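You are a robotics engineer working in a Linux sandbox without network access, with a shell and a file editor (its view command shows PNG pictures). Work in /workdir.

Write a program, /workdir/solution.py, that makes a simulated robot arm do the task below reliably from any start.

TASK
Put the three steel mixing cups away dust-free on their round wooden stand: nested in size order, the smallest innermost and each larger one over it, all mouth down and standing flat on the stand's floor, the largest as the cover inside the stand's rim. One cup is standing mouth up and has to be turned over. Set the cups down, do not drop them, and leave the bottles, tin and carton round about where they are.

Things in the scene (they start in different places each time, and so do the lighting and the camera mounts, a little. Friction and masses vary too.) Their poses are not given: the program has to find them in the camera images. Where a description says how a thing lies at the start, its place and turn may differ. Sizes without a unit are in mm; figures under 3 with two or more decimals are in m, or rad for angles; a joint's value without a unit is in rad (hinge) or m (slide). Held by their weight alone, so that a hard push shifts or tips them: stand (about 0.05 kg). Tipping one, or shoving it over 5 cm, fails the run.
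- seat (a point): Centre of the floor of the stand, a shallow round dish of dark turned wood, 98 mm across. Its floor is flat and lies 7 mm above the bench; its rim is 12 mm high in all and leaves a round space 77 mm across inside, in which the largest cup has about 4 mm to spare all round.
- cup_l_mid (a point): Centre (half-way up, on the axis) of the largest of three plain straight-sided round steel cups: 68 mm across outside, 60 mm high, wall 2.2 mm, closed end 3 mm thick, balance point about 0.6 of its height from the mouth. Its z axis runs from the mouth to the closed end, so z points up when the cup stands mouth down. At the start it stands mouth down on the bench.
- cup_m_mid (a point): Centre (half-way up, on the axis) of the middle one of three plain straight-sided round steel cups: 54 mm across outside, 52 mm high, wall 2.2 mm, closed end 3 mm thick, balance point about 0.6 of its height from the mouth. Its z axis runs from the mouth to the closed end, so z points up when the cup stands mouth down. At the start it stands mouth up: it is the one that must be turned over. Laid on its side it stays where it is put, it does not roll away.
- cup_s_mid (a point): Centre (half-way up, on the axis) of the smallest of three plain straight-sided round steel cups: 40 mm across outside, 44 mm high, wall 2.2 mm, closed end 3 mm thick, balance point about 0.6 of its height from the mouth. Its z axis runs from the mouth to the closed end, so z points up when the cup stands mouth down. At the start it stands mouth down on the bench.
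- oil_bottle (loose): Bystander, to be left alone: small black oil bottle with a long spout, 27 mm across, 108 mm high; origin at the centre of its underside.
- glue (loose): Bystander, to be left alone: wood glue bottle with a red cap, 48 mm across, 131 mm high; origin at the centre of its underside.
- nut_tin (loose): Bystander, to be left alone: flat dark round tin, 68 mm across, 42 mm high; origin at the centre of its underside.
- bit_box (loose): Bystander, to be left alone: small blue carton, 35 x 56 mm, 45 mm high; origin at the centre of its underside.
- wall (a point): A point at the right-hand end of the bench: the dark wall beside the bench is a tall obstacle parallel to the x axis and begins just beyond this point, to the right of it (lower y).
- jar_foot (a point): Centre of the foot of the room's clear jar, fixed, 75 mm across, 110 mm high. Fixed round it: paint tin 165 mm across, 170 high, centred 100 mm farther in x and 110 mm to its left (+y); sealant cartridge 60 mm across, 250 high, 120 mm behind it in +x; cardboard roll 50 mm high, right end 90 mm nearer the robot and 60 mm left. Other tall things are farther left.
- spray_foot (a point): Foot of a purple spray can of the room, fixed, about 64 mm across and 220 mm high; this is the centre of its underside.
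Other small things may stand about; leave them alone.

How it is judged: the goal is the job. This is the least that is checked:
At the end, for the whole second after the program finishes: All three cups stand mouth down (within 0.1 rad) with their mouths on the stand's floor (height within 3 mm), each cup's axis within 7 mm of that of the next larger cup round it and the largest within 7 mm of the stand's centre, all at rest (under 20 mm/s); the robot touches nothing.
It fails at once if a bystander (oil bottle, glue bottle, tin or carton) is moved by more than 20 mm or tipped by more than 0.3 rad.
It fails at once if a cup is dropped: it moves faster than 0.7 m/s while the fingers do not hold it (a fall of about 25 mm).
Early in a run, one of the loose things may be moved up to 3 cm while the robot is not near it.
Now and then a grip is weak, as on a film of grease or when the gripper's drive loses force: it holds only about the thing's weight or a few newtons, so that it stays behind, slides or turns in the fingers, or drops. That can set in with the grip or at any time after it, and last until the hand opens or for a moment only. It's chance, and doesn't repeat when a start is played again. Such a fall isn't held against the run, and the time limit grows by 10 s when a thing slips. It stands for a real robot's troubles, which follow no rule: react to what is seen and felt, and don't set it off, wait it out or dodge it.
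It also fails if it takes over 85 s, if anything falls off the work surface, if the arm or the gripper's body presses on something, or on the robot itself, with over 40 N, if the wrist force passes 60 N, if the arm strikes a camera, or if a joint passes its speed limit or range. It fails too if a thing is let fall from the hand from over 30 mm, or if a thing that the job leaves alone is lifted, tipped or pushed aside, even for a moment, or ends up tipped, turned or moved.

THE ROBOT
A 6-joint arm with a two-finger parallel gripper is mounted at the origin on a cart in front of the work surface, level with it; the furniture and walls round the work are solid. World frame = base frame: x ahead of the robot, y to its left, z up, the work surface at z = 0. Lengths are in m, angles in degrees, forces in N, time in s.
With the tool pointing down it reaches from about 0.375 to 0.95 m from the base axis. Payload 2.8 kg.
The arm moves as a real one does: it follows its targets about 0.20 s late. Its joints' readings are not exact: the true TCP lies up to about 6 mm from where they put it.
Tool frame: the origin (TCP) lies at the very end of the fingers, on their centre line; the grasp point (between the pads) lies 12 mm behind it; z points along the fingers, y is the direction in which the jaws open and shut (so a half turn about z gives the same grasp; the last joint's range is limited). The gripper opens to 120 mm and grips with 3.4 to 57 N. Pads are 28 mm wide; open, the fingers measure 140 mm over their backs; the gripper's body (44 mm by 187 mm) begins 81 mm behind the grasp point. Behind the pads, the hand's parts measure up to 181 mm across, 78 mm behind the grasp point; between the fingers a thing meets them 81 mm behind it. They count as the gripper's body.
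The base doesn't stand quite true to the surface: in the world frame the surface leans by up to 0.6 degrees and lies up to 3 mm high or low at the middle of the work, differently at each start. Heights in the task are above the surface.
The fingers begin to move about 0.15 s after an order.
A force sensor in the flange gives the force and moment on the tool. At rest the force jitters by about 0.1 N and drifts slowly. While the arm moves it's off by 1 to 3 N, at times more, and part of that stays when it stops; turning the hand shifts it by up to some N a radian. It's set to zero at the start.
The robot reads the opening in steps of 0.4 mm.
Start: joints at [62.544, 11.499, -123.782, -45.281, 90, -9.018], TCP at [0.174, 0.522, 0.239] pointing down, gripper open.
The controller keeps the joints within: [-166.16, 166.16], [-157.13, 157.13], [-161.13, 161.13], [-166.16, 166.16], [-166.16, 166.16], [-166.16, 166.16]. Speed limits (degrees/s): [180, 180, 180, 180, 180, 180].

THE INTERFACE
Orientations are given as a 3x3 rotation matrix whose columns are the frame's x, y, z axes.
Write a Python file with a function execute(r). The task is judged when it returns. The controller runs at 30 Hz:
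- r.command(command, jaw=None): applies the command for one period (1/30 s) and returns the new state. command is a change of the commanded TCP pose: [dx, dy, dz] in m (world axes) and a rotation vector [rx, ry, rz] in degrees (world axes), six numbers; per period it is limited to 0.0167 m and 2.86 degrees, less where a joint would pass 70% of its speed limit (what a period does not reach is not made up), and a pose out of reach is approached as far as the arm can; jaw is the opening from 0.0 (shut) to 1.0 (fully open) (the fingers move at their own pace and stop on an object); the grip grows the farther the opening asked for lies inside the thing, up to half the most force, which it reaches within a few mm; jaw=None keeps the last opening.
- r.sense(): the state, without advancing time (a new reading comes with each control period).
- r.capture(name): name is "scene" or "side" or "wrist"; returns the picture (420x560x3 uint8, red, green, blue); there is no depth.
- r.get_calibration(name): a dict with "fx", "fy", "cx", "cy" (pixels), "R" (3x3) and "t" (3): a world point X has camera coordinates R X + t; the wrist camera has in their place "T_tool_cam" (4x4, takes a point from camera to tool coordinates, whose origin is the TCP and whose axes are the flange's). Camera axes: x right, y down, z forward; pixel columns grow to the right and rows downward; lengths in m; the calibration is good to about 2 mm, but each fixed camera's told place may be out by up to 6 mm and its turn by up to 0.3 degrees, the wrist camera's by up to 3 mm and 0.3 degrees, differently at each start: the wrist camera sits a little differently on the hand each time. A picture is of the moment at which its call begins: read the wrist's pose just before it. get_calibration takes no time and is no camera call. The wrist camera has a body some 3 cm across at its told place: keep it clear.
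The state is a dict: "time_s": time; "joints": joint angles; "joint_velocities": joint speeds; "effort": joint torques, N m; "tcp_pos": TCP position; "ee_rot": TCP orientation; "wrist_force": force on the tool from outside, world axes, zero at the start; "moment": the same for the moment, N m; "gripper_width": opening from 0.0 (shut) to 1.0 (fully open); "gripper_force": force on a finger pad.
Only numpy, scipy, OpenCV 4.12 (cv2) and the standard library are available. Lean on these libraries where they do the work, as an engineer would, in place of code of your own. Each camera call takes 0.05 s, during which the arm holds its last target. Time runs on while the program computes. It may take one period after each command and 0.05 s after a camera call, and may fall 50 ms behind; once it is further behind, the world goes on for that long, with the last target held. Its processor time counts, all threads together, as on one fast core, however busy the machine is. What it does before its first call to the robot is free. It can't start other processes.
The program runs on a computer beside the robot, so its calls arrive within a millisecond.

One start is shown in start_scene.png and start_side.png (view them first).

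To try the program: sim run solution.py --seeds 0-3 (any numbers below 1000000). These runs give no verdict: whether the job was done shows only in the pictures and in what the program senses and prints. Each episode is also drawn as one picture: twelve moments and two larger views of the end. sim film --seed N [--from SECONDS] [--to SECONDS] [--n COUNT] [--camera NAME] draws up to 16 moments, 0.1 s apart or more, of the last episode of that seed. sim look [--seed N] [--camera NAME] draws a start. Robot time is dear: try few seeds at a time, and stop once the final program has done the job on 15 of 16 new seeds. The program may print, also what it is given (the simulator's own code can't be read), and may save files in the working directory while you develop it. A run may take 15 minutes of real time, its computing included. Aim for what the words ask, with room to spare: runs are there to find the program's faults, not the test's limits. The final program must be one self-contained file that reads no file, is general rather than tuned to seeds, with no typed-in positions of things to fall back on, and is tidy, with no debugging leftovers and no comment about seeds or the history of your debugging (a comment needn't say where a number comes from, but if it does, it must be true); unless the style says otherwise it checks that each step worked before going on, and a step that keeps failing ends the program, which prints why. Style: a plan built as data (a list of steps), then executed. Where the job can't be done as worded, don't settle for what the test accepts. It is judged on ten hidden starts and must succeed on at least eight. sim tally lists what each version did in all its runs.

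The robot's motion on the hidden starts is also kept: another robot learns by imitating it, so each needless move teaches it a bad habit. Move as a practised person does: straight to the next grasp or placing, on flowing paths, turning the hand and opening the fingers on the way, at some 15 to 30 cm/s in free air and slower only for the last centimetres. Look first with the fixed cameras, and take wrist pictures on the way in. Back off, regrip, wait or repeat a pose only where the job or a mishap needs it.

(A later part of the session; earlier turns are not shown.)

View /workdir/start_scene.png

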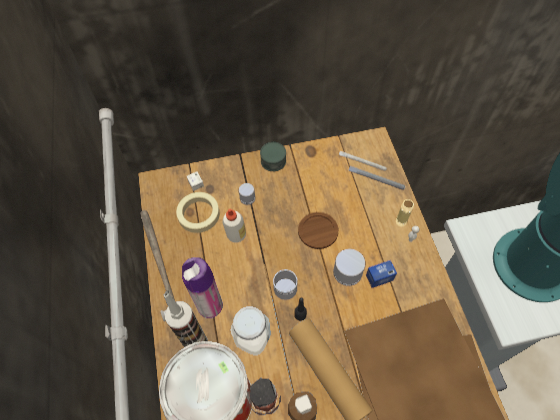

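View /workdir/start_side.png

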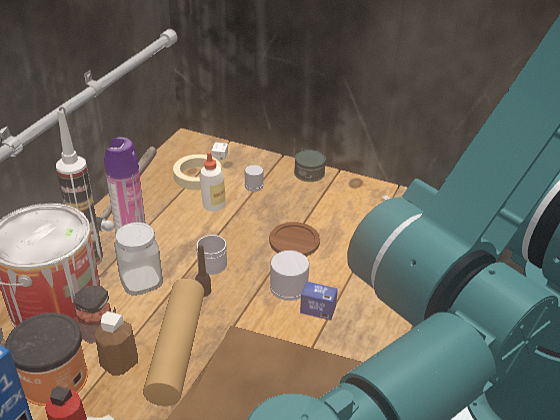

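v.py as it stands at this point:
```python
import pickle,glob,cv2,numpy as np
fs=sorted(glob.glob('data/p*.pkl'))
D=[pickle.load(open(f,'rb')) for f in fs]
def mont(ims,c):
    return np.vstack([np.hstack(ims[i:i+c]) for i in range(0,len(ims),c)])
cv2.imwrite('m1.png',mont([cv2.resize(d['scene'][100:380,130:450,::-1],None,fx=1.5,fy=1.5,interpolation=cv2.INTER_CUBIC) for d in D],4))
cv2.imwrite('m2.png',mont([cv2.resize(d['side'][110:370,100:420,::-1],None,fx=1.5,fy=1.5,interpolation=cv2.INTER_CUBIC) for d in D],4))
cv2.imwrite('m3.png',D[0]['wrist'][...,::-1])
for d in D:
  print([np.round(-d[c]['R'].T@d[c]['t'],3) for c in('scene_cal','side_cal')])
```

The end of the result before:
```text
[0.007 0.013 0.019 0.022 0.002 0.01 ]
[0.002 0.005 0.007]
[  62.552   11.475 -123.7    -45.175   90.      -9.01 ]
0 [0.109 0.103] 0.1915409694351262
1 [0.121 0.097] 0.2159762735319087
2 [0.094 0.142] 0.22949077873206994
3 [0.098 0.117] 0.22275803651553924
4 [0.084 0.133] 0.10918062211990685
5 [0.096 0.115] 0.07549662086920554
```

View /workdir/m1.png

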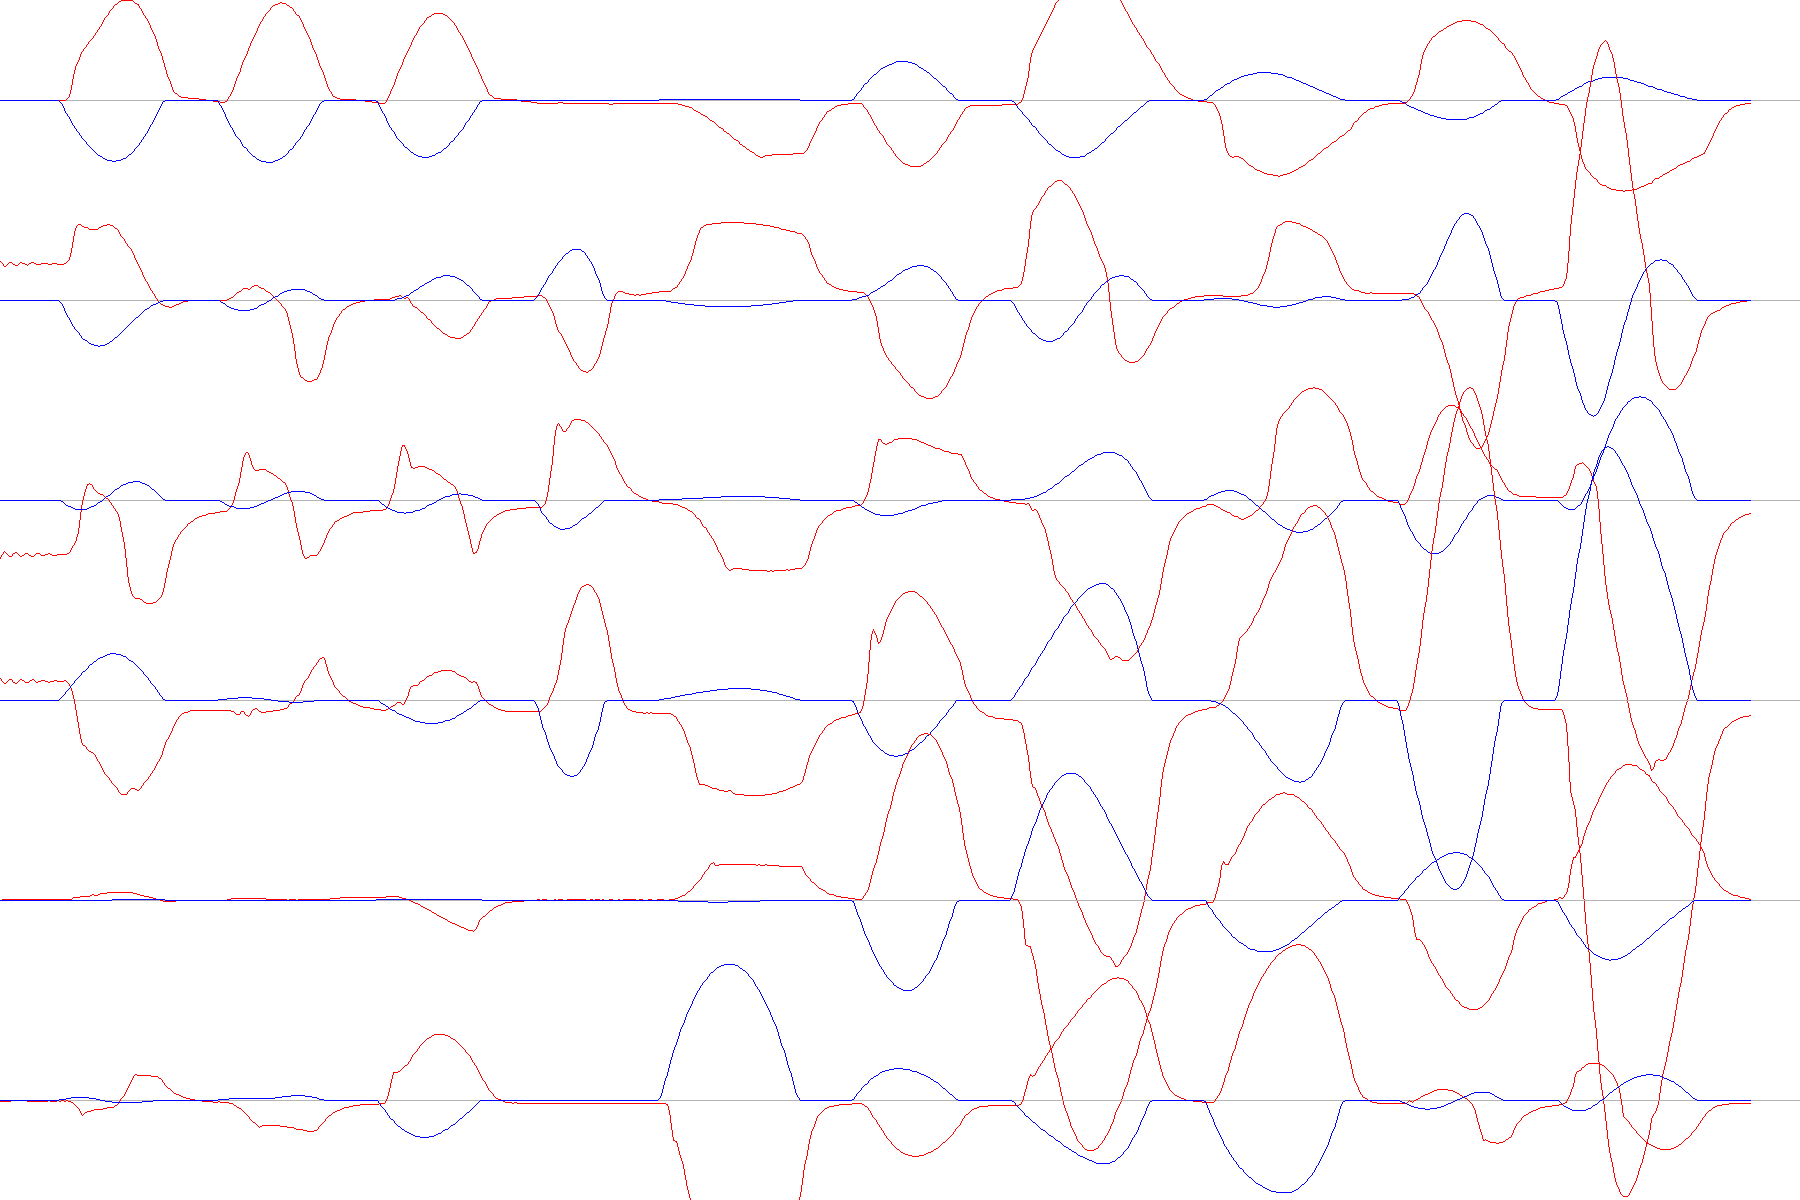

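```bash
cd /workdir; mkdir -p src; cat > src/a_base.py <<'E'
"""Nest three steel cups, mouth down, on their wooden stand.

The fixed cameras give a map of the bench.  From it a plan is built: a list of pick and place
steps whose hand poses keep clear of everything.  A cup that stands mouth up is turned in two
quarter turns with a rest on its side between them.  While a step is carried out, the wrist
camera refines the goal and watches the held cup, and cups are set down by touch.  After a
mishap the bench is looked at again and a new plan is built from what is seen.

A hand pose is (x, y, z, yaw, tilt) of the TCP.  The jaw axis is always level: yaw is the
heading of the tool's x axis and tilt turns the hand about the jaw axis.  A cup's pitch is its
turn about the same axis: 0 is mouth down, +-90 lying, 180 mouth up.  Units: m, degrees, s.
"""
from dataclasses import dataclass, field, replace

import cv2
import numpy as np
from scipy.interpolate import BSpline
from scipy.ndimage import maximum_filter, uniform_filter1d
from scipy.spatial.transform import Rotation

cv2.setNumThreads(1)

# ---------------------------------------------------------------- the robot

DT = 1 / 30
START_JOINTS = np.array([62.544, 11.499, -123.782, -45.281, 90, -9.018])
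SHOULDER, UPPER_ARM, FOREARM, SIDE_OFFSET, WRIST, TOOL = .3299, .4193, .369, .0862, .1999, .2401
JOINT_LOW = np.array([-160, -60, -150, -125, 25, -160])      # the range that plans may use
JOINT_HIGH = np.array([160, 100, -20, 70, 155, 160])
JOINT_FRICTION = np.array([.45, .5, .5, .5, .3, .3])         # how far a moving joint trails
MAX_OPENING = .12
UP = np.array([0., 0., 1.])


def unit(v):
    return v / (np.linalg.norm(v, axis=-1, keepdims=True) + 1e-12)


def dot(a, b):
    return (a * b).sum(-1)


def wrap(angle):
    return (angle + 180) % 360 - 180


def heading(yaw):
    yaw = np.radians(yaw)
    return np.stack([np.cos(yaw), np.sin(yaw), np.zeros_like(yaw)], -1)


def bearing(v):
    return np.degrees(np.arctan2(v[..., 1], v[..., 0]))


def pitched_axis(yaw, pitch):
    """A cup's axis (mouth to closed end) for the given pitch about the jaw axis."""
    pitch = np.radians(pitch)[..., None]
    return np.cos(pitch) * UP - np.sin(pitch) * heading(yaw)


def hand_rotation(pose):
    yaw, tilt = pose[..., 3], pose[..., 4]
    return np.stack([pitched_axis(yaw, tilt - 90), heading(yaw - 90), -pitched_axis(yaw, tilt)], -1)


def arm_frames(joints):
    """Elbow, forearm end, TCP, tool rotation and the normal of the arm's plane."""
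    q1, q2, q3, q4, q5, q6 = np.moveaxis(joints, -1, 0)
    normal = heading(q1 + 90)
    elbow = SHOULDER * UP + UPPER_ARM * pitched_axis(q1, -q2)
    forearm_end = elbow + FOREARM * pitched_axis(q1, q3 - q2)
    link = pitched_axis(q1, q3 - q2 - q4)
    q5, q6 = np.radians(q5)[..., None], np.radians(q6)[..., None]
    z = np.sin(q5) * pitched_axis(q1, q3 - q2 - q4 - 90) - np.cos(q5) * normal
    x = np.cos(q6) * link + np.sin(q6) * np.cross(z, link)
    tcp = forearm_end + SIDE_OFFSET * normal + WRIST * link + TOOL * z
    return elbow, forearm_end, tcp, np.stack([x, np.cross(z, x), z], -1), normal


def inverse_kinematics(pose):
    """Joint angles for hand poses, on the elbow-up branch the arm starts in."""
    rot = hand_rotation(pose)
    z = rot[..., 2]
    centre = pose[..., :3] - TOOL * z
    reach = np.maximum(np.hypot(centre[..., 0], centre[..., 1]), SIDE_OFFSET)
    q1 = bearing(centre) - np.degrees(np.arcsin(SIDE_OFFSET / reach))
    out = heading(q1)
    q5 = np.degrees(np.arccos(-dot(z, heading(q1 + 90))))
    lean = np.degrees(np.arctan2(-z[..., 2], dot(z, out)))
    link = pitched_axis(q1, -lean)
    q6 = -np.degrees(np.arctan2(dot(rot[..., 1], link), dot(rot[..., 0], link)))
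    q6 += 360 * np.round((q1 - pose[..., 3] - q6) / 360)
    end = centre - WRIST * link
    u, v = dot(end, out), end[..., 2] - SHOULDER
    bend = np.arccos(np.clip((u * u + v * v - UPPER_ARM ** 2 - FOREARM ** 2)
                             / (2 * UPPER_ARM * FOREARM), -1, 1))
    q2 = np.degrees(np.arctan2(u, v) - np.arctan2(FOREARM * np.sin(bend),
                                                  UPPER_ARM + FOREARM * np.cos(bend)))
    q3 = -np.degrees(bend)
    return np.stack([q1, q2, q3, lean - q2 + q3, q5, q6], -1)


def hand_spheres(opening):
    """Rows (x, y, z, radius) in the tool frame that cover fingers, body, camera and flange."""
    back = opening / 2 + .005
    rows = [(x, y, z, .008) for x in (-.008, .008) for y in (-back, back)
            for z in (-.005, -.022, -.042, -.066)]
    rows += [(x, y, -.101, .013) for x in (-.012, .012) for y in np.linspace(-.084, .084, 8)]
    rows += [(0, y, z, .028) for y in np.linspace(-.072, .072, 5) for z in (-.128, -.167)]
    rows += [(.07, .016, -.164, .024), (0, 0, -.205, .036), (0, 0, -.25, .042)]
    return np.array(rows)


def arm_spheres(joints):
    """Centres and radii of spheres that cover the arm's links, wrist first."""
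    elbow, end, tcp, rot, normal = arm_frames(joints)
    knuckle = end + SIDE_OFFSET * normal
    centre = tcp - TOOL * rot[..., 2]
    points = [knuckle + f * (centre - knuckle) for f in (.75, .5, .25)]
    points += [knuckle, end, end - .035 * normal]
    points += [end + f * (elbow - end) for f in (.2, .4, .6, .8, 1)]
    return np.stack(points, -2), np.array([.04] * 3 + [.06] * 3 + [.055] * 4 + [.09])


# ---------------------------------------------------------------- the things

@dataclass(eq=False)
class Thing:
    """A cylinder: a cup, the stand, or the hull of something to keep clear of."""
    name: str
    colour: str
    radius: float
    height: float
    marked: tuple = None        # (radius, bottom, top) of the coloured part, if not the whole
    centre: np.ndarray = None
    axis: np.ndarray = field(default_factory=UP.copy)

    @property
    def half_height(self):
        """Half of the vertical extent in the present attitude."""
        steep = min(abs(self.axis[2]), 1)
        return steep * self.height / 2 + np.sqrt(1 - steep ** 2) * self.radius

    @property
    def bottom(self):
        return self.centre[2] - self.half_height

    @property
    def top(self):
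        return self.centre[2] + self.half_height

    def footprint(self):
        """Rows (x, y, radius, top) of upright cylinders that cover the thing."""
        reach = self.radius if abs(self.axis[2]) > .98 else np.hypot(self.radius, self.height / 2)
        return [(*self.centre[:2], reach, self.top)]


def catalogue():
    """What is to be found on the bench, the most distinctive things first."""
    return [Thing("spray can", "purple", .033, .22, (.03, .155, .205)),
            Thing("glue bottle", "red", .025, .131, (.011, .1, .125)),
            Thing("carton", "blue", .034, .045, (.025, 0, .045)),
            Thing("tin", "green", .034, .042),
            Thing("stand", "brown", .049, .012),
            Thing("jar", "steel", .046, .11, (.039, 0, .11)),
            Thing("large cup", "steel", .034, .06),
            Thing("middle cup", "steel", .027, .052, axis=-UP),
            Thing("small cup", "steel", .02, .044),
            Thing("oil bottle", "black", .015, .108, (.0135, 0, .04))]


STAND_FLOOR = .007
# Fixed things as (dx, dy, radius, top) from the jar's foot: paint tin, sealant cartridge,
# cardboard roll, and the tall things farther left.
ROUND_THE_JAR = np.array([(.1, .11, .085, .175), (.12, 0, .032, .26),
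                          (-.105, .02, .035, .05), (-.115, .06, .035, .05), (-.135, .11, .035, .05),
                          (-.155, .17, .035, .05), (.04, .27, .15, .25)])


class Mishap(Exception):
    """A step did not go as planned: look again and plan anew."""


class Changed(Mishap):
    """Something has been seen in a new place: plan anew."""


class GiveUp(Exception):
    """The job cannot be finished."""

E
cat > src/b_vision.py <<'E'

# ---------------------------------------------------------------- seeing

WOOD = np.array([180., 143., 95.], np.float32)      # pictures are balanced to this bench colour


def ramp(x, zero, one):
    return np.clip((x - zero) / (one - zero), 0, 1)


def colour_match(rgb, colour):
    """How well balanced pixels fit a named colour, from 0 to 1."""
    r, g, b = rgb[..., 0], rgb[..., 1], rgb[..., 2]
    value = (r + g + b) / 3 + 1
    warm, green = (r - b) / value, (g - (r + b) / 2) / value
    if colour == "steel":
        return ramp(abs(warm), .36, .2) * ramp(value, 50, 72) * ramp(abs(green), .2, .12)
    if colour == "wood":
        return ramp(warm, .25, .35) * ramp(g, 90, 110)
    if colour == "brown":
        return ramp(warm, .3, .45) * ramp(g, 120, 98) * ramp(value, 35, 48)
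    if colour == "black":
        return ramp(value, 105, 75) * ramp(r - b, 60, 40)
    if colour == "green":
        return ramp((g - r) / value, -.08, .02) * ramp(value, 115, 95) * ramp((g - b) / value, -.08, 0)
    if colour == "blue":
        return ramp(warm, -.1, -.3) * ramp((b - g) / value, .1, .25) * ramp((g - r) / value, -.1, 0)
    if colour == "red":
        return ramp((r - g) / value, .5, .75) * ramp(r, 135, 165)
    if colour == "purple":
        return ramp(green, -.2, -.35) * ramp(warm, .35, .15)
    raise ValueError(colour)


class View:
    """One picture with its camera's pose and a mask of the pixels that the robot leaves free."""

    def __init__(self, name, image, calibration, state, offset=np.zeros(3)):
        self.name, self.state, self.masks = name, state, {}
        self.focal = np.array([calibration["fx"], calibration["fy"]])
        self.principal = np.array([calibration["cx"], calibration["cy"]])
        tcp, rot = state["tcp_pos"], state["ee_rot"]
        if name == "wrist":
            mount = np.asarray(calibration["T_tool_cam"])
            self.rot, self.eye = (rot @ mount[:3, :3]).T, tcp + rot @ mount[:3, 3]
        else:
            self.rot = np.asarray(calibration["R"])
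            self.eye = offset - self.rot.T @ calibration["t"]
        sample = image[::6, ::6].reshape(-1, 3).astype(np.float32)
        red, green, blue = sample.T
        wood = sample[(red > 1.35 * blue) & (green > 120) & (green < .9 * red)]
        gain = WOOD / np.median(wood, 0) if len(wood) > 100 else np.ones(3)
        self.rgb = image * gain.astype(np.float32)
        self.free = np.ones(image.shape[:2], np.uint8)
        self.hide_robot()

    def hide_robot(self):
        tcp, rot = self.state["tcp_pos"], self.state["ee_rot"]
        opening = self.state["gripper_width"] * MAX_OPENING
        if self.name == "wrist":
            boxes = [((-.017, .017), (side * (opening / 2 - .003), side * (opening / 2 + .015)),
                      (-.093, .003)) for side in (-1, 1)]
            for box in boxes + [((-.02, .025), (-.1, .1), (-.11, -.085))]:
                self.hide(tcp + np.stack(np.meshgrid(*box), -1).reshape(-1, 3) @ rot.T)
            return
        hand = hand_spheres(opening)
        links, radii = arm_spheres(self.state["joints"])
        centres = np.vstack([tcp + hand[:, :3] @ rot.T, links])
        depths = (centres - self.eye) @ self.rot[2]
        for pixel, radius, depth in zip(self.project(centres), np.r_[hand[:, 3], radii], depths):
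            if depth > .05:
                cv2.circle(self.free, tuple(map(int, pixel)),
                           int((radius + .012) * self.focal[0] / depth), 0, -1)

    def hide(self, points):
        """Mask the convex hull of some world points."""
        cv2.fillConvexPoly(self.free, cv2.convexHull(self.project(points).astype(np.int32)), 0)

    def hide_thing(self, thing, margin=.003):
        self.hide(self.outline(thing.centre[None], thing.axis[None], thing.radius + margin,
                               thing.height + 2 * margin)[0])

    def project(self, points):
        local = (points - self.eye) @ self.rot.T
        return local[..., :2] / np.maximum(local[..., 2:], .01) * self.focal + self.principal

    def mask(self, colour):
        if colour not in self.masks:
            self.masks[colour] = colour_match(self.rgb, colour)
        return self.masks[colour]

    @staticmethod
    def sample(image, pixels):
        """Interpolate an image at a 2-D array of pixels; zero outside the picture."""
        return cv2.remap(image, pixels.astype(np.float32), None, cv2.INTER_LINEAR)

    def outline(self, centres, axes, radius, height):
        """World points on the silhouettes of cylinders, shape (cylinders, points, 3)."""
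        to_eye = self.eye - centres
        along = dot(to_eye, axes)[:, None]
        across = to_eye - along * axes
        front = unit(across + 1e-9)
        side = np.cross(axes, front)
        turn = np.r_[np.arange(7.5, 360, 15), [90] * 3, [270] * 3]
        cos, sin = np.cos(np.radians(turn)), np.sin(np.radians(turn))
        facing = np.linalg.norm(across, axis=1)[:, None] * cos > radius
        level = np.where(facing, -.5, .5) * np.sign(along)
        level[:, -6:] = [-.25, 0, .25] * 2
        return (centres[:, None] + height * level[..., None] * axes[:, None]
                + radius * (cos[:, None] * front[:, None] + sin[:, None] * side[:, None]))

    def match(self, thing, centres, axes=None):
        """For trial poses: how well the thing's colour fills the silhouette and stops at its
        edge (1 is perfect), and the share of the silhouette that can be seen."""
        axes = np.broadcast_to(thing.axis if axes is None else axes, centres.shape)
        radius, low, high = thing.marked or (thing.radius, 0, thing.height)
        centres = centres + (low + high - thing.height) / 2 * axes
        middle = self.project(centres)[:, None]
        spokes = self.project(self.outline(centres, axes, radius, high - low)) - middle
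        reach = .003 * self.focal[0] / np.linalg.norm(centres - self.eye, axis=1)[:, None, None]
        step = np.maximum(reach, 2) * unit(spokes)
        means = []
        for pixels in (middle + spokes / 2, middle + spokes - step, middle + spokes + step):
            seen = self.sample(self.free, pixels)
            hits = self.sample(self.mask(thing.colour), pixels) * seen
            means.append(hits.sum(1) / np.maximum(seen.sum(1), 6))
        return .3 * means[0] + .7 * means[1] - means[2], seen.mean(1)

    def search(self, thing, reach, step):
        """Best place for the thing within reach of where it is believed to be:
        (centre, score, share seen)."""
        centres = thing.centre + level_grid(reach, step)
        score, seen = self.match(thing, centres)
        score = score * np.minimum(1, seen / .5)
        best = score >= score.max() - .03
        return centres[best].mean(0), score.max(), seen[best].mean()

    def edges(self, thing):
        """Points on the thing's visible edges, their outward picture normals, and which of
        them are the crease round a closed end rather than silhouette."""
        axis, to_eye = thing.axis, self.eye - thing.centre
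        across = to_eye - (to_eye @ axis) * axis
        distance = np.linalg.norm(across)
        front = unit(across + 1e-9)
        side = np.cross(axis, front)
        turn = np.radians(np.arange(0, 360, 6))[:, None]
        spokes = np.cos(turn) * front + np.sin(turn) * side
        facing = spokes @ across > thing.radius
        parts = []
        for end in (-1, 1):
            hub = thing.centre + end * thing.height / 2 * axis
            end_seen = end * (self.eye - hub) @ axis > 0
            crease = facing & end_seen & (end == 1 and thing.colour == "steel")
            keep = (facing != end_seen) | crease
            parts.append((hub + thing.radius * spokes[keep], np.cross(axis, spokes[keep]),
                          spokes[keep], crease[keep]))
        if distance > 1.2 * thing.radius and thing.height > thing.radius:
            cos = thing.radius / distance
            levels = np.linspace(-.4, .4, 10)[:, None] * thing.height * axis
            for sign in (-1, 1):
                spoke = cos * front + sign * np.sqrt(1 - cos ** 2) * side
                parts.append((thing.centre + thing.radius * spoke + levels, np.tile(axis, (10, 1)),
                              np.tile(spoke, (10, 1)), np.zeros(10, bool)))
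        points, tangents, outward, crease = map(np.concatenate, zip(*parts))
        pixels = self.project(points)
        normals = unit(self.project(points + 1e-4 * tangents) - pixels)[:, ::-1] * [1, -1]
        normals *= np.sign(dot(normals, self.project(points + 1e-4 * outward) - pixels))[:, None]
        return points, normals, crease

    def edge_offsets(self, thing, pixels, normals, crease, reach):
        """Distance along each normal to the strongest fitting edge, and whether there is one."""
        steps = np.arange(-reach - 1, reach + 1.1, .5)
        profile = self.sample(self.rgb, pixels[:, None] + steps[:, None] * normals[:, None])
        slope = profile[:, 2:] - profile[:, :-2]
        if thing.colour == "steel":
            shade = abs(slope[..., 1])
            warming = np.maximum(slope[..., 0] - slope[..., 2], 0)
            strength = np.where(crease[:, None], shade, warming + .15 * shade)
        else:
            strength = np.maximum(slope[..., 1], 0)
        steps = steps[1:-1]
        peak = steps[np.argmax(strength * np.exp(-.5 * (steps / reach) ** 2), 1)]
        weight = np.where(abs(steps - peak[:, None]) <= 1, strength, 0) ** 2
        return weight @ steps / (weight.sum(1) + 1e-9), weight.max(1) > 7 ** 2

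    def fit(self, thing, covariance, pivot=None):
        """Fit the thing's edges to the picture.  covariance is that of the believed centre; if a
        pivot is given the thing may also turn about that direction.
        Returns the fitted thing, its covariance and the share of its seen edge that agrees."""
        size = 3 if pivot is None else 4
        prior = np.eye(size) / .2 ** 2
        prior[:3, :3] = np.linalg.inv(covariance)
        fitted, change = replace(thing), np.zeros(size)
        for reach in (9, 6, 4, 3):
            points, normals, crease = self.edges(fitted)
            pixels = self.project(points)
            seen = self.sample(self.free, pixels[:, None] + [[-3], [0], [3]] * normals[:, None]).all(1)
            if seen.sum() < 15:
                return thing, covariance, 0.
            points, normals, crease, pixels = points[seen], normals[seen], crease[seen], pixels[seen]
            offsets, found = self.edge_offsets(fitted, pixels, normals, crease, reach)
            motions = [*np.eye(3)] + ([] if pivot is None else [np.cross(pivot, points - fitted.centre)])
            jacobian = np.stack([dot(self.project(points + 1e-5 * m) - pixels, normals) / 1e-5
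                                 for m in motions], 1)
            update = np.zeros(size)
            for scale in (reach / 2, reach / 4, reach / 6):
                weights = found / (1 + ((offsets - jacobian @ update) / scale) ** 2) ** 2
                information = (jacobian.T * weights) @ jacobian + prior
                update = np.linalg.solve(information, (jacobian.T * weights) @ offsets - prior @ change)
            change += update
            fitted.centre = thing.centre + change[:3]
            if pivot is not None:
                fitted.axis = Rotation.from_rotvec(change[3] * pivot).apply(thing.axis)
        agree = found & (abs(offsets - jacobian @ update) < 1.2)
        return fitted, np.linalg.inv(information)[:3, :3], agree.sum() / max(len(agree), 30)


def level_grid(reach, step):
    """Offsets on a level square grid, within reach of its middle."""
    ticks = np.arange(-round(reach / step), round(reach / step) + 1) * step
    grid = np.stack(np.meshgrid(ticks, ticks, [0.], indexing="ij"), -1).reshape(-1, 3)
    return grid[np.linalg.norm(grid, axis=1) <= reach + step / 2]


CELL = .004
FLOOR = np.stack(np.meshgrid(np.arange(.15, 1, CELL), np.arange(-.7, .2, CELL), [0.],
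                             indexing="ij"), -1)[:, :, 0]       # the part of the world that is mapped
CLUTTER_HEIGHT = .03


class Bench:
    """Where everything is, in the frame in which the wrist camera and the joints agree."""

    def __init__(self, scene, side):
        self.things = {thing.name: thing for thing in catalogue()}
        self.stand = self.things["stand"]
        self.cups = [self.things[size + " cup"] for size in ("small", "middle", "large")]
        self.nested = []
        self.level = 0.
        self.offsets = {"scene": np.zeros(3), "side": np.zeros(3), "wrist": np.zeros(3)}
        self.find_edges(scene)
        self.find_things(scene, side)
        self.find_clutter(scene)

    def find_edges(self, scene):
        wood = scene.sample(scene.mask("wood"), scene.project(FLOOR)) > .5
        wood = cv2.morphologyEx(wood.astype(np.uint8), cv2.MORPH_OPEN, np.ones((5, 5))) > 0
        xs, ys = FLOOR[:, 0, 0], FLOOR[0, :, 1]
        rows = wood.sum(1) > 40
        if not rows.any():
            raise GiveUp("the bench is not in the picture")
        self.right = np.median(ys[wood[rows].argmax(1)])
        end = wood[:, (ys > self.right + .02) & (ys < self.right + .25)]
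        self.near = np.median(xs[end.argmax(0)])
        self.far = np.median(xs[::-1][end[::-1].argmax(0)])

    def on_bench(self, points, margin):
        return ((points[..., 0] > self.near + margin) & (points[..., 0] < self.far - margin)
                & (points[..., 1] > self.right + margin))

    def find_things(self, scene, side):
        vacant = self.on_bench(FLOOR, .01)
        for thing in self.things.values():
            _, low, high = thing.marked or (0, 0, thing.height)
            total = 0
            for view, weight, slack in ((scene, 1, 1), (side, .4, 7)):
                likely = view.sample(view.mask(thing.colour),
                                     view.project(FLOOR + (low + high) / 2 * UP)) > .4
                likely = vacant & (cv2.blur(likely.astype(np.float32), (5, 5)) > .45)
                score = np.zeros(vacant.shape)
                if likely.any():
                    score[likely] = view.match(thing, FLOOR[likely] + thing.height / 2 * UP)[0]
                total = total + weight * maximum_filter(score, slack)
            if total.max() < .45:
                raise GiveUp(f"the {thing.name} was not found")
            thing.centre = FLOOR[np.unravel_index(total.argmax(), total.shape)] + thing.height / 2 * UP
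            thing.score = total.max()
            thing.centre = scene.search(thing, .006, .001)[0]
            vacant &= np.linalg.norm((FLOOR - thing.centre)[..., :2], axis=-1) > thing.radius + .005
        gaps = [(side.search(thing, .024, .003), thing) for thing in [*self.cups, self.things["tin"]]]
        self.offsets["side"] = np.median([thing.centre - hit[0] for hit, thing in gaps], 0)

    def find_clutter(self, scene):
        """Map the distance to whatever else lies on the bench."""
        for thing in self.things.values():
            scene.hide_thing(thing, .006)
        pixels = scene.project(FLOOR + .01 * UP)
        rgb = scene.sample(scene.rgb, pixels)
        pale = (rgb[..., 0] - rgb[..., 2] < .3 * rgb.mean(-1)) | (rgb[..., 1] > 1.3 * WOOD[1])
        other = pale & (scene.sample(scene.free, pixels) > 0) & self.on_bench(FLOOR, .012)
        other = cv2.morphologyEx(other.astype(np.uint8), cv2.MORPH_OPEN, np.ones((2, 2)))
        self.clutter = cv2.distanceTransform(1 - other, cv2.DIST_L2, 5) * CELL - CELL
        self.clutter_origin = FLOOR[0, 0, :2].copy()

E
cat > t1.py <<'E'
import pickle,glob,time
exec(open('src/a_base.py').read()+open('src/b_vision.py').read())
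np.set_printoptions(precision=3,suppress=True,linewidth=200)
D=[pickle.load(open(f,'rb')) for f in sorted(glob.glob('data/p*.pkl'))]
def mont(ims,c):
    ims=ims+[ims[0]*0]*(-len(ims)%c)
    return np.vstack([np.hstack(ims[i:i+c]) for i in range(0,len(ims),c)])
q=D[0]['s']['joints'];print(arm_frames(q)[2]-D[0]['s']['tcp_pos'],arm_frames(q)[3]-D[0]['s']['ee_rot'])
p=np.array([.5,-.2,.05,-100,45]);f=arm_frames(inverse_kinematics(p));print(f[2],f[3]-hand_rotation(p))
ims=[]
for d in D:
    t=time.time()
    V=[View(n,d[n],d[n+'_cal'],d['s']) for n in('scene','side')]
    b=Bench(*V);t=time.time()-t
    print('%.2f'%t,np.array([b.near,b.far,b.right]),np.array([x.score for x in b.things.values()]),b.offsets['side'],b.things['jar'].centre[:2],b.things['spray can'].centre[:2])
    im=cv2.resize(d['scene'][...,::-1],None,fx=1.5,fy=1.5)
    for x in b.things.values():
        o=V[0].project(V[0].outline(x.centre[None],x.axis[None],x.radius,x.height)[0])
        cv2.polylines(im,[cv2.convexHull(((o+.17)*1.5*16).astype('i4'))],True,(0,255,0),1,16,4)
        cv2.putText(im,x.name[:2],tuple((o.mean(0)*1.5).astype(int)),0,.5,(0,0,255))
    for u in V[0].project(FLOOR[b.clutter<0]+.01*UP): cv2.circle(im,tuple((u*1.5).astype(int)),0,(255,0,0))
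    ims.append(im[150:570,195:675])
cv2.imwrite('m1.png',mont(ims[-16:],4))
E
python3 t1.py
```

View /workdir/m1.png

```text
[-0. -0. -0.] [[ 0.  0. -0.]
 [-0. -0.  0.]
 [ 0. -0.  0.]]
[ 0.5  -0.2   0.05] [[-0. -0.  0.]
 [-0.  0.  0.]
 [-0. -0. -0.]]
1.29 [ 0.194  0.858 -0.472] [0.827 0.967 0.842 1.004 1.32  0.994 1.358 1.09  1.311 1.168] [-0.003 -0.012  0.   ] [0.665 0.024] [ 0.744 -0.071]
0.93 [ 0.21   0.866 -0.464] [0.943 0.893 0.618 1.303 1.26  0.928 1.395 1.394 1.369 1.209] [0.007 0.005 0.   ] [0.674 0.03 ] [ 0.754 -0.067]
0.75 [ 0.21   0.866 -0.468] [0.927 0.798 0.716 1.358 1.316 0.96  1.    1.387 1.388 1.226] [0.003 0.002 0.   ] [0.671 0.028] [ 0.75 -0.07]
0.78 [ 0.206  0.874 -0.472] [0.817 0.807 0.612 1.251 1.314 0.754 1.172 1.141 1.196 1.19 ] [ 0.001 -0.007  0.   ] [0.671 0.024] [ 0.753 -0.077]
0.73 [ 0.194  0.862 -0.476] [0.772 0.92  0.586 0.913 1.363 0.88  1.126 1.182 1.235 1.047] [-0.006 -0.006  0.   ] [0.666 0.023] [ 0.747 -0.071]
0.80 [ 0.206  0.862 -0.456] [0.868 1.107 0.791 1.269 1.325 0.971 1.32  1.348 1.382 1.196] [-0.006 -0.003  0.   ] [0.668 0.034] [ 0.747 -0.06 ]
0.67 [ 0.21   0.87  -0.468] [0.768 0.974 0.558 1.076 1.314 0.997 1.367 1.129 1.384 1.255] [0.003 0.004 0.   ] [0.676 0.026] [ 0.757 -0.069]
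0.74 [ 0.202  0.858 -0.468] [0.817 0.959 0.47  0.982 1.316 0.963 1.286 1.261 1.275 0.897] [-0.004 -0.002  0.   ] [0.666 0.027] [ 0.746 -0.073]
0.78 [ 0.202  0.858 -0.464] [0.77  0.912 0.632 1.215 1.335 0.843 1.269 1.193 1.262 1.062] [ 0.    -0.011  0.   ] [0.668 0.032] [ 0.748 -0.061]
0.88 [ 0.206  0.874 -0.476] [0.719 0.966 0.643 0.921 1.366 0.894 1.326 1.281 1.297 1.126] [0.003 0.002 0.   ] [0.673 0.024] [ 0.754 -0.077]
0.85 [ 0.202  0.862 -0.464] [0.833 0.903 0.517 0.776 1.359 0.972 1.39  1.278 1.365 1.015] [ 0.    -0.005  0.   ] [0.671 0.03 ] [ 0.751 -0.067]
0.79 [ 0.206  0.862 -0.472] [0.82  0.876 0.605 1.298 1.292 0.942 1.385 1.387 1.334 1.159] [-0.005 -0.002  0.   ] [0.669 0.028] [ 0.748 -0.072]
0.86 [ 0.202  0.858 -0.472] [0.792 0.982 0.666 0.88  0.97  0.918 1.389 1.396 1.203 1.018] [-0.013 -0.002  0.   ] [0.666 0.017] [ 0.744 -0.068]
0.77 [ 0.202  0.862 -0.468] [0.831 0.98  0.7   1.34  1.357 0.969 1.395 1.396 1.372 1.038] [0.002 0.002 0.   ] [0.669 0.026] [ 0.749 -0.071]
0.83 [ 0.206  0.866 -0.464] [0.788 0.826 0.723 0.912 1.357 0.972 1.374 1.386 1.356 1.149] [-0.003  0.002  0.   ] [0.67  0.033] [ 0.75  -0.067]
0.77 [ 0.202  0.858 -0.464] [0.845 0.875 0.885 1.309 1.337 0.956 1.341 0.99  1.35  1.183] [ 0.002 -0.008  0.   ] [0.666 0.028] [ 0.747 -0.074]
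```

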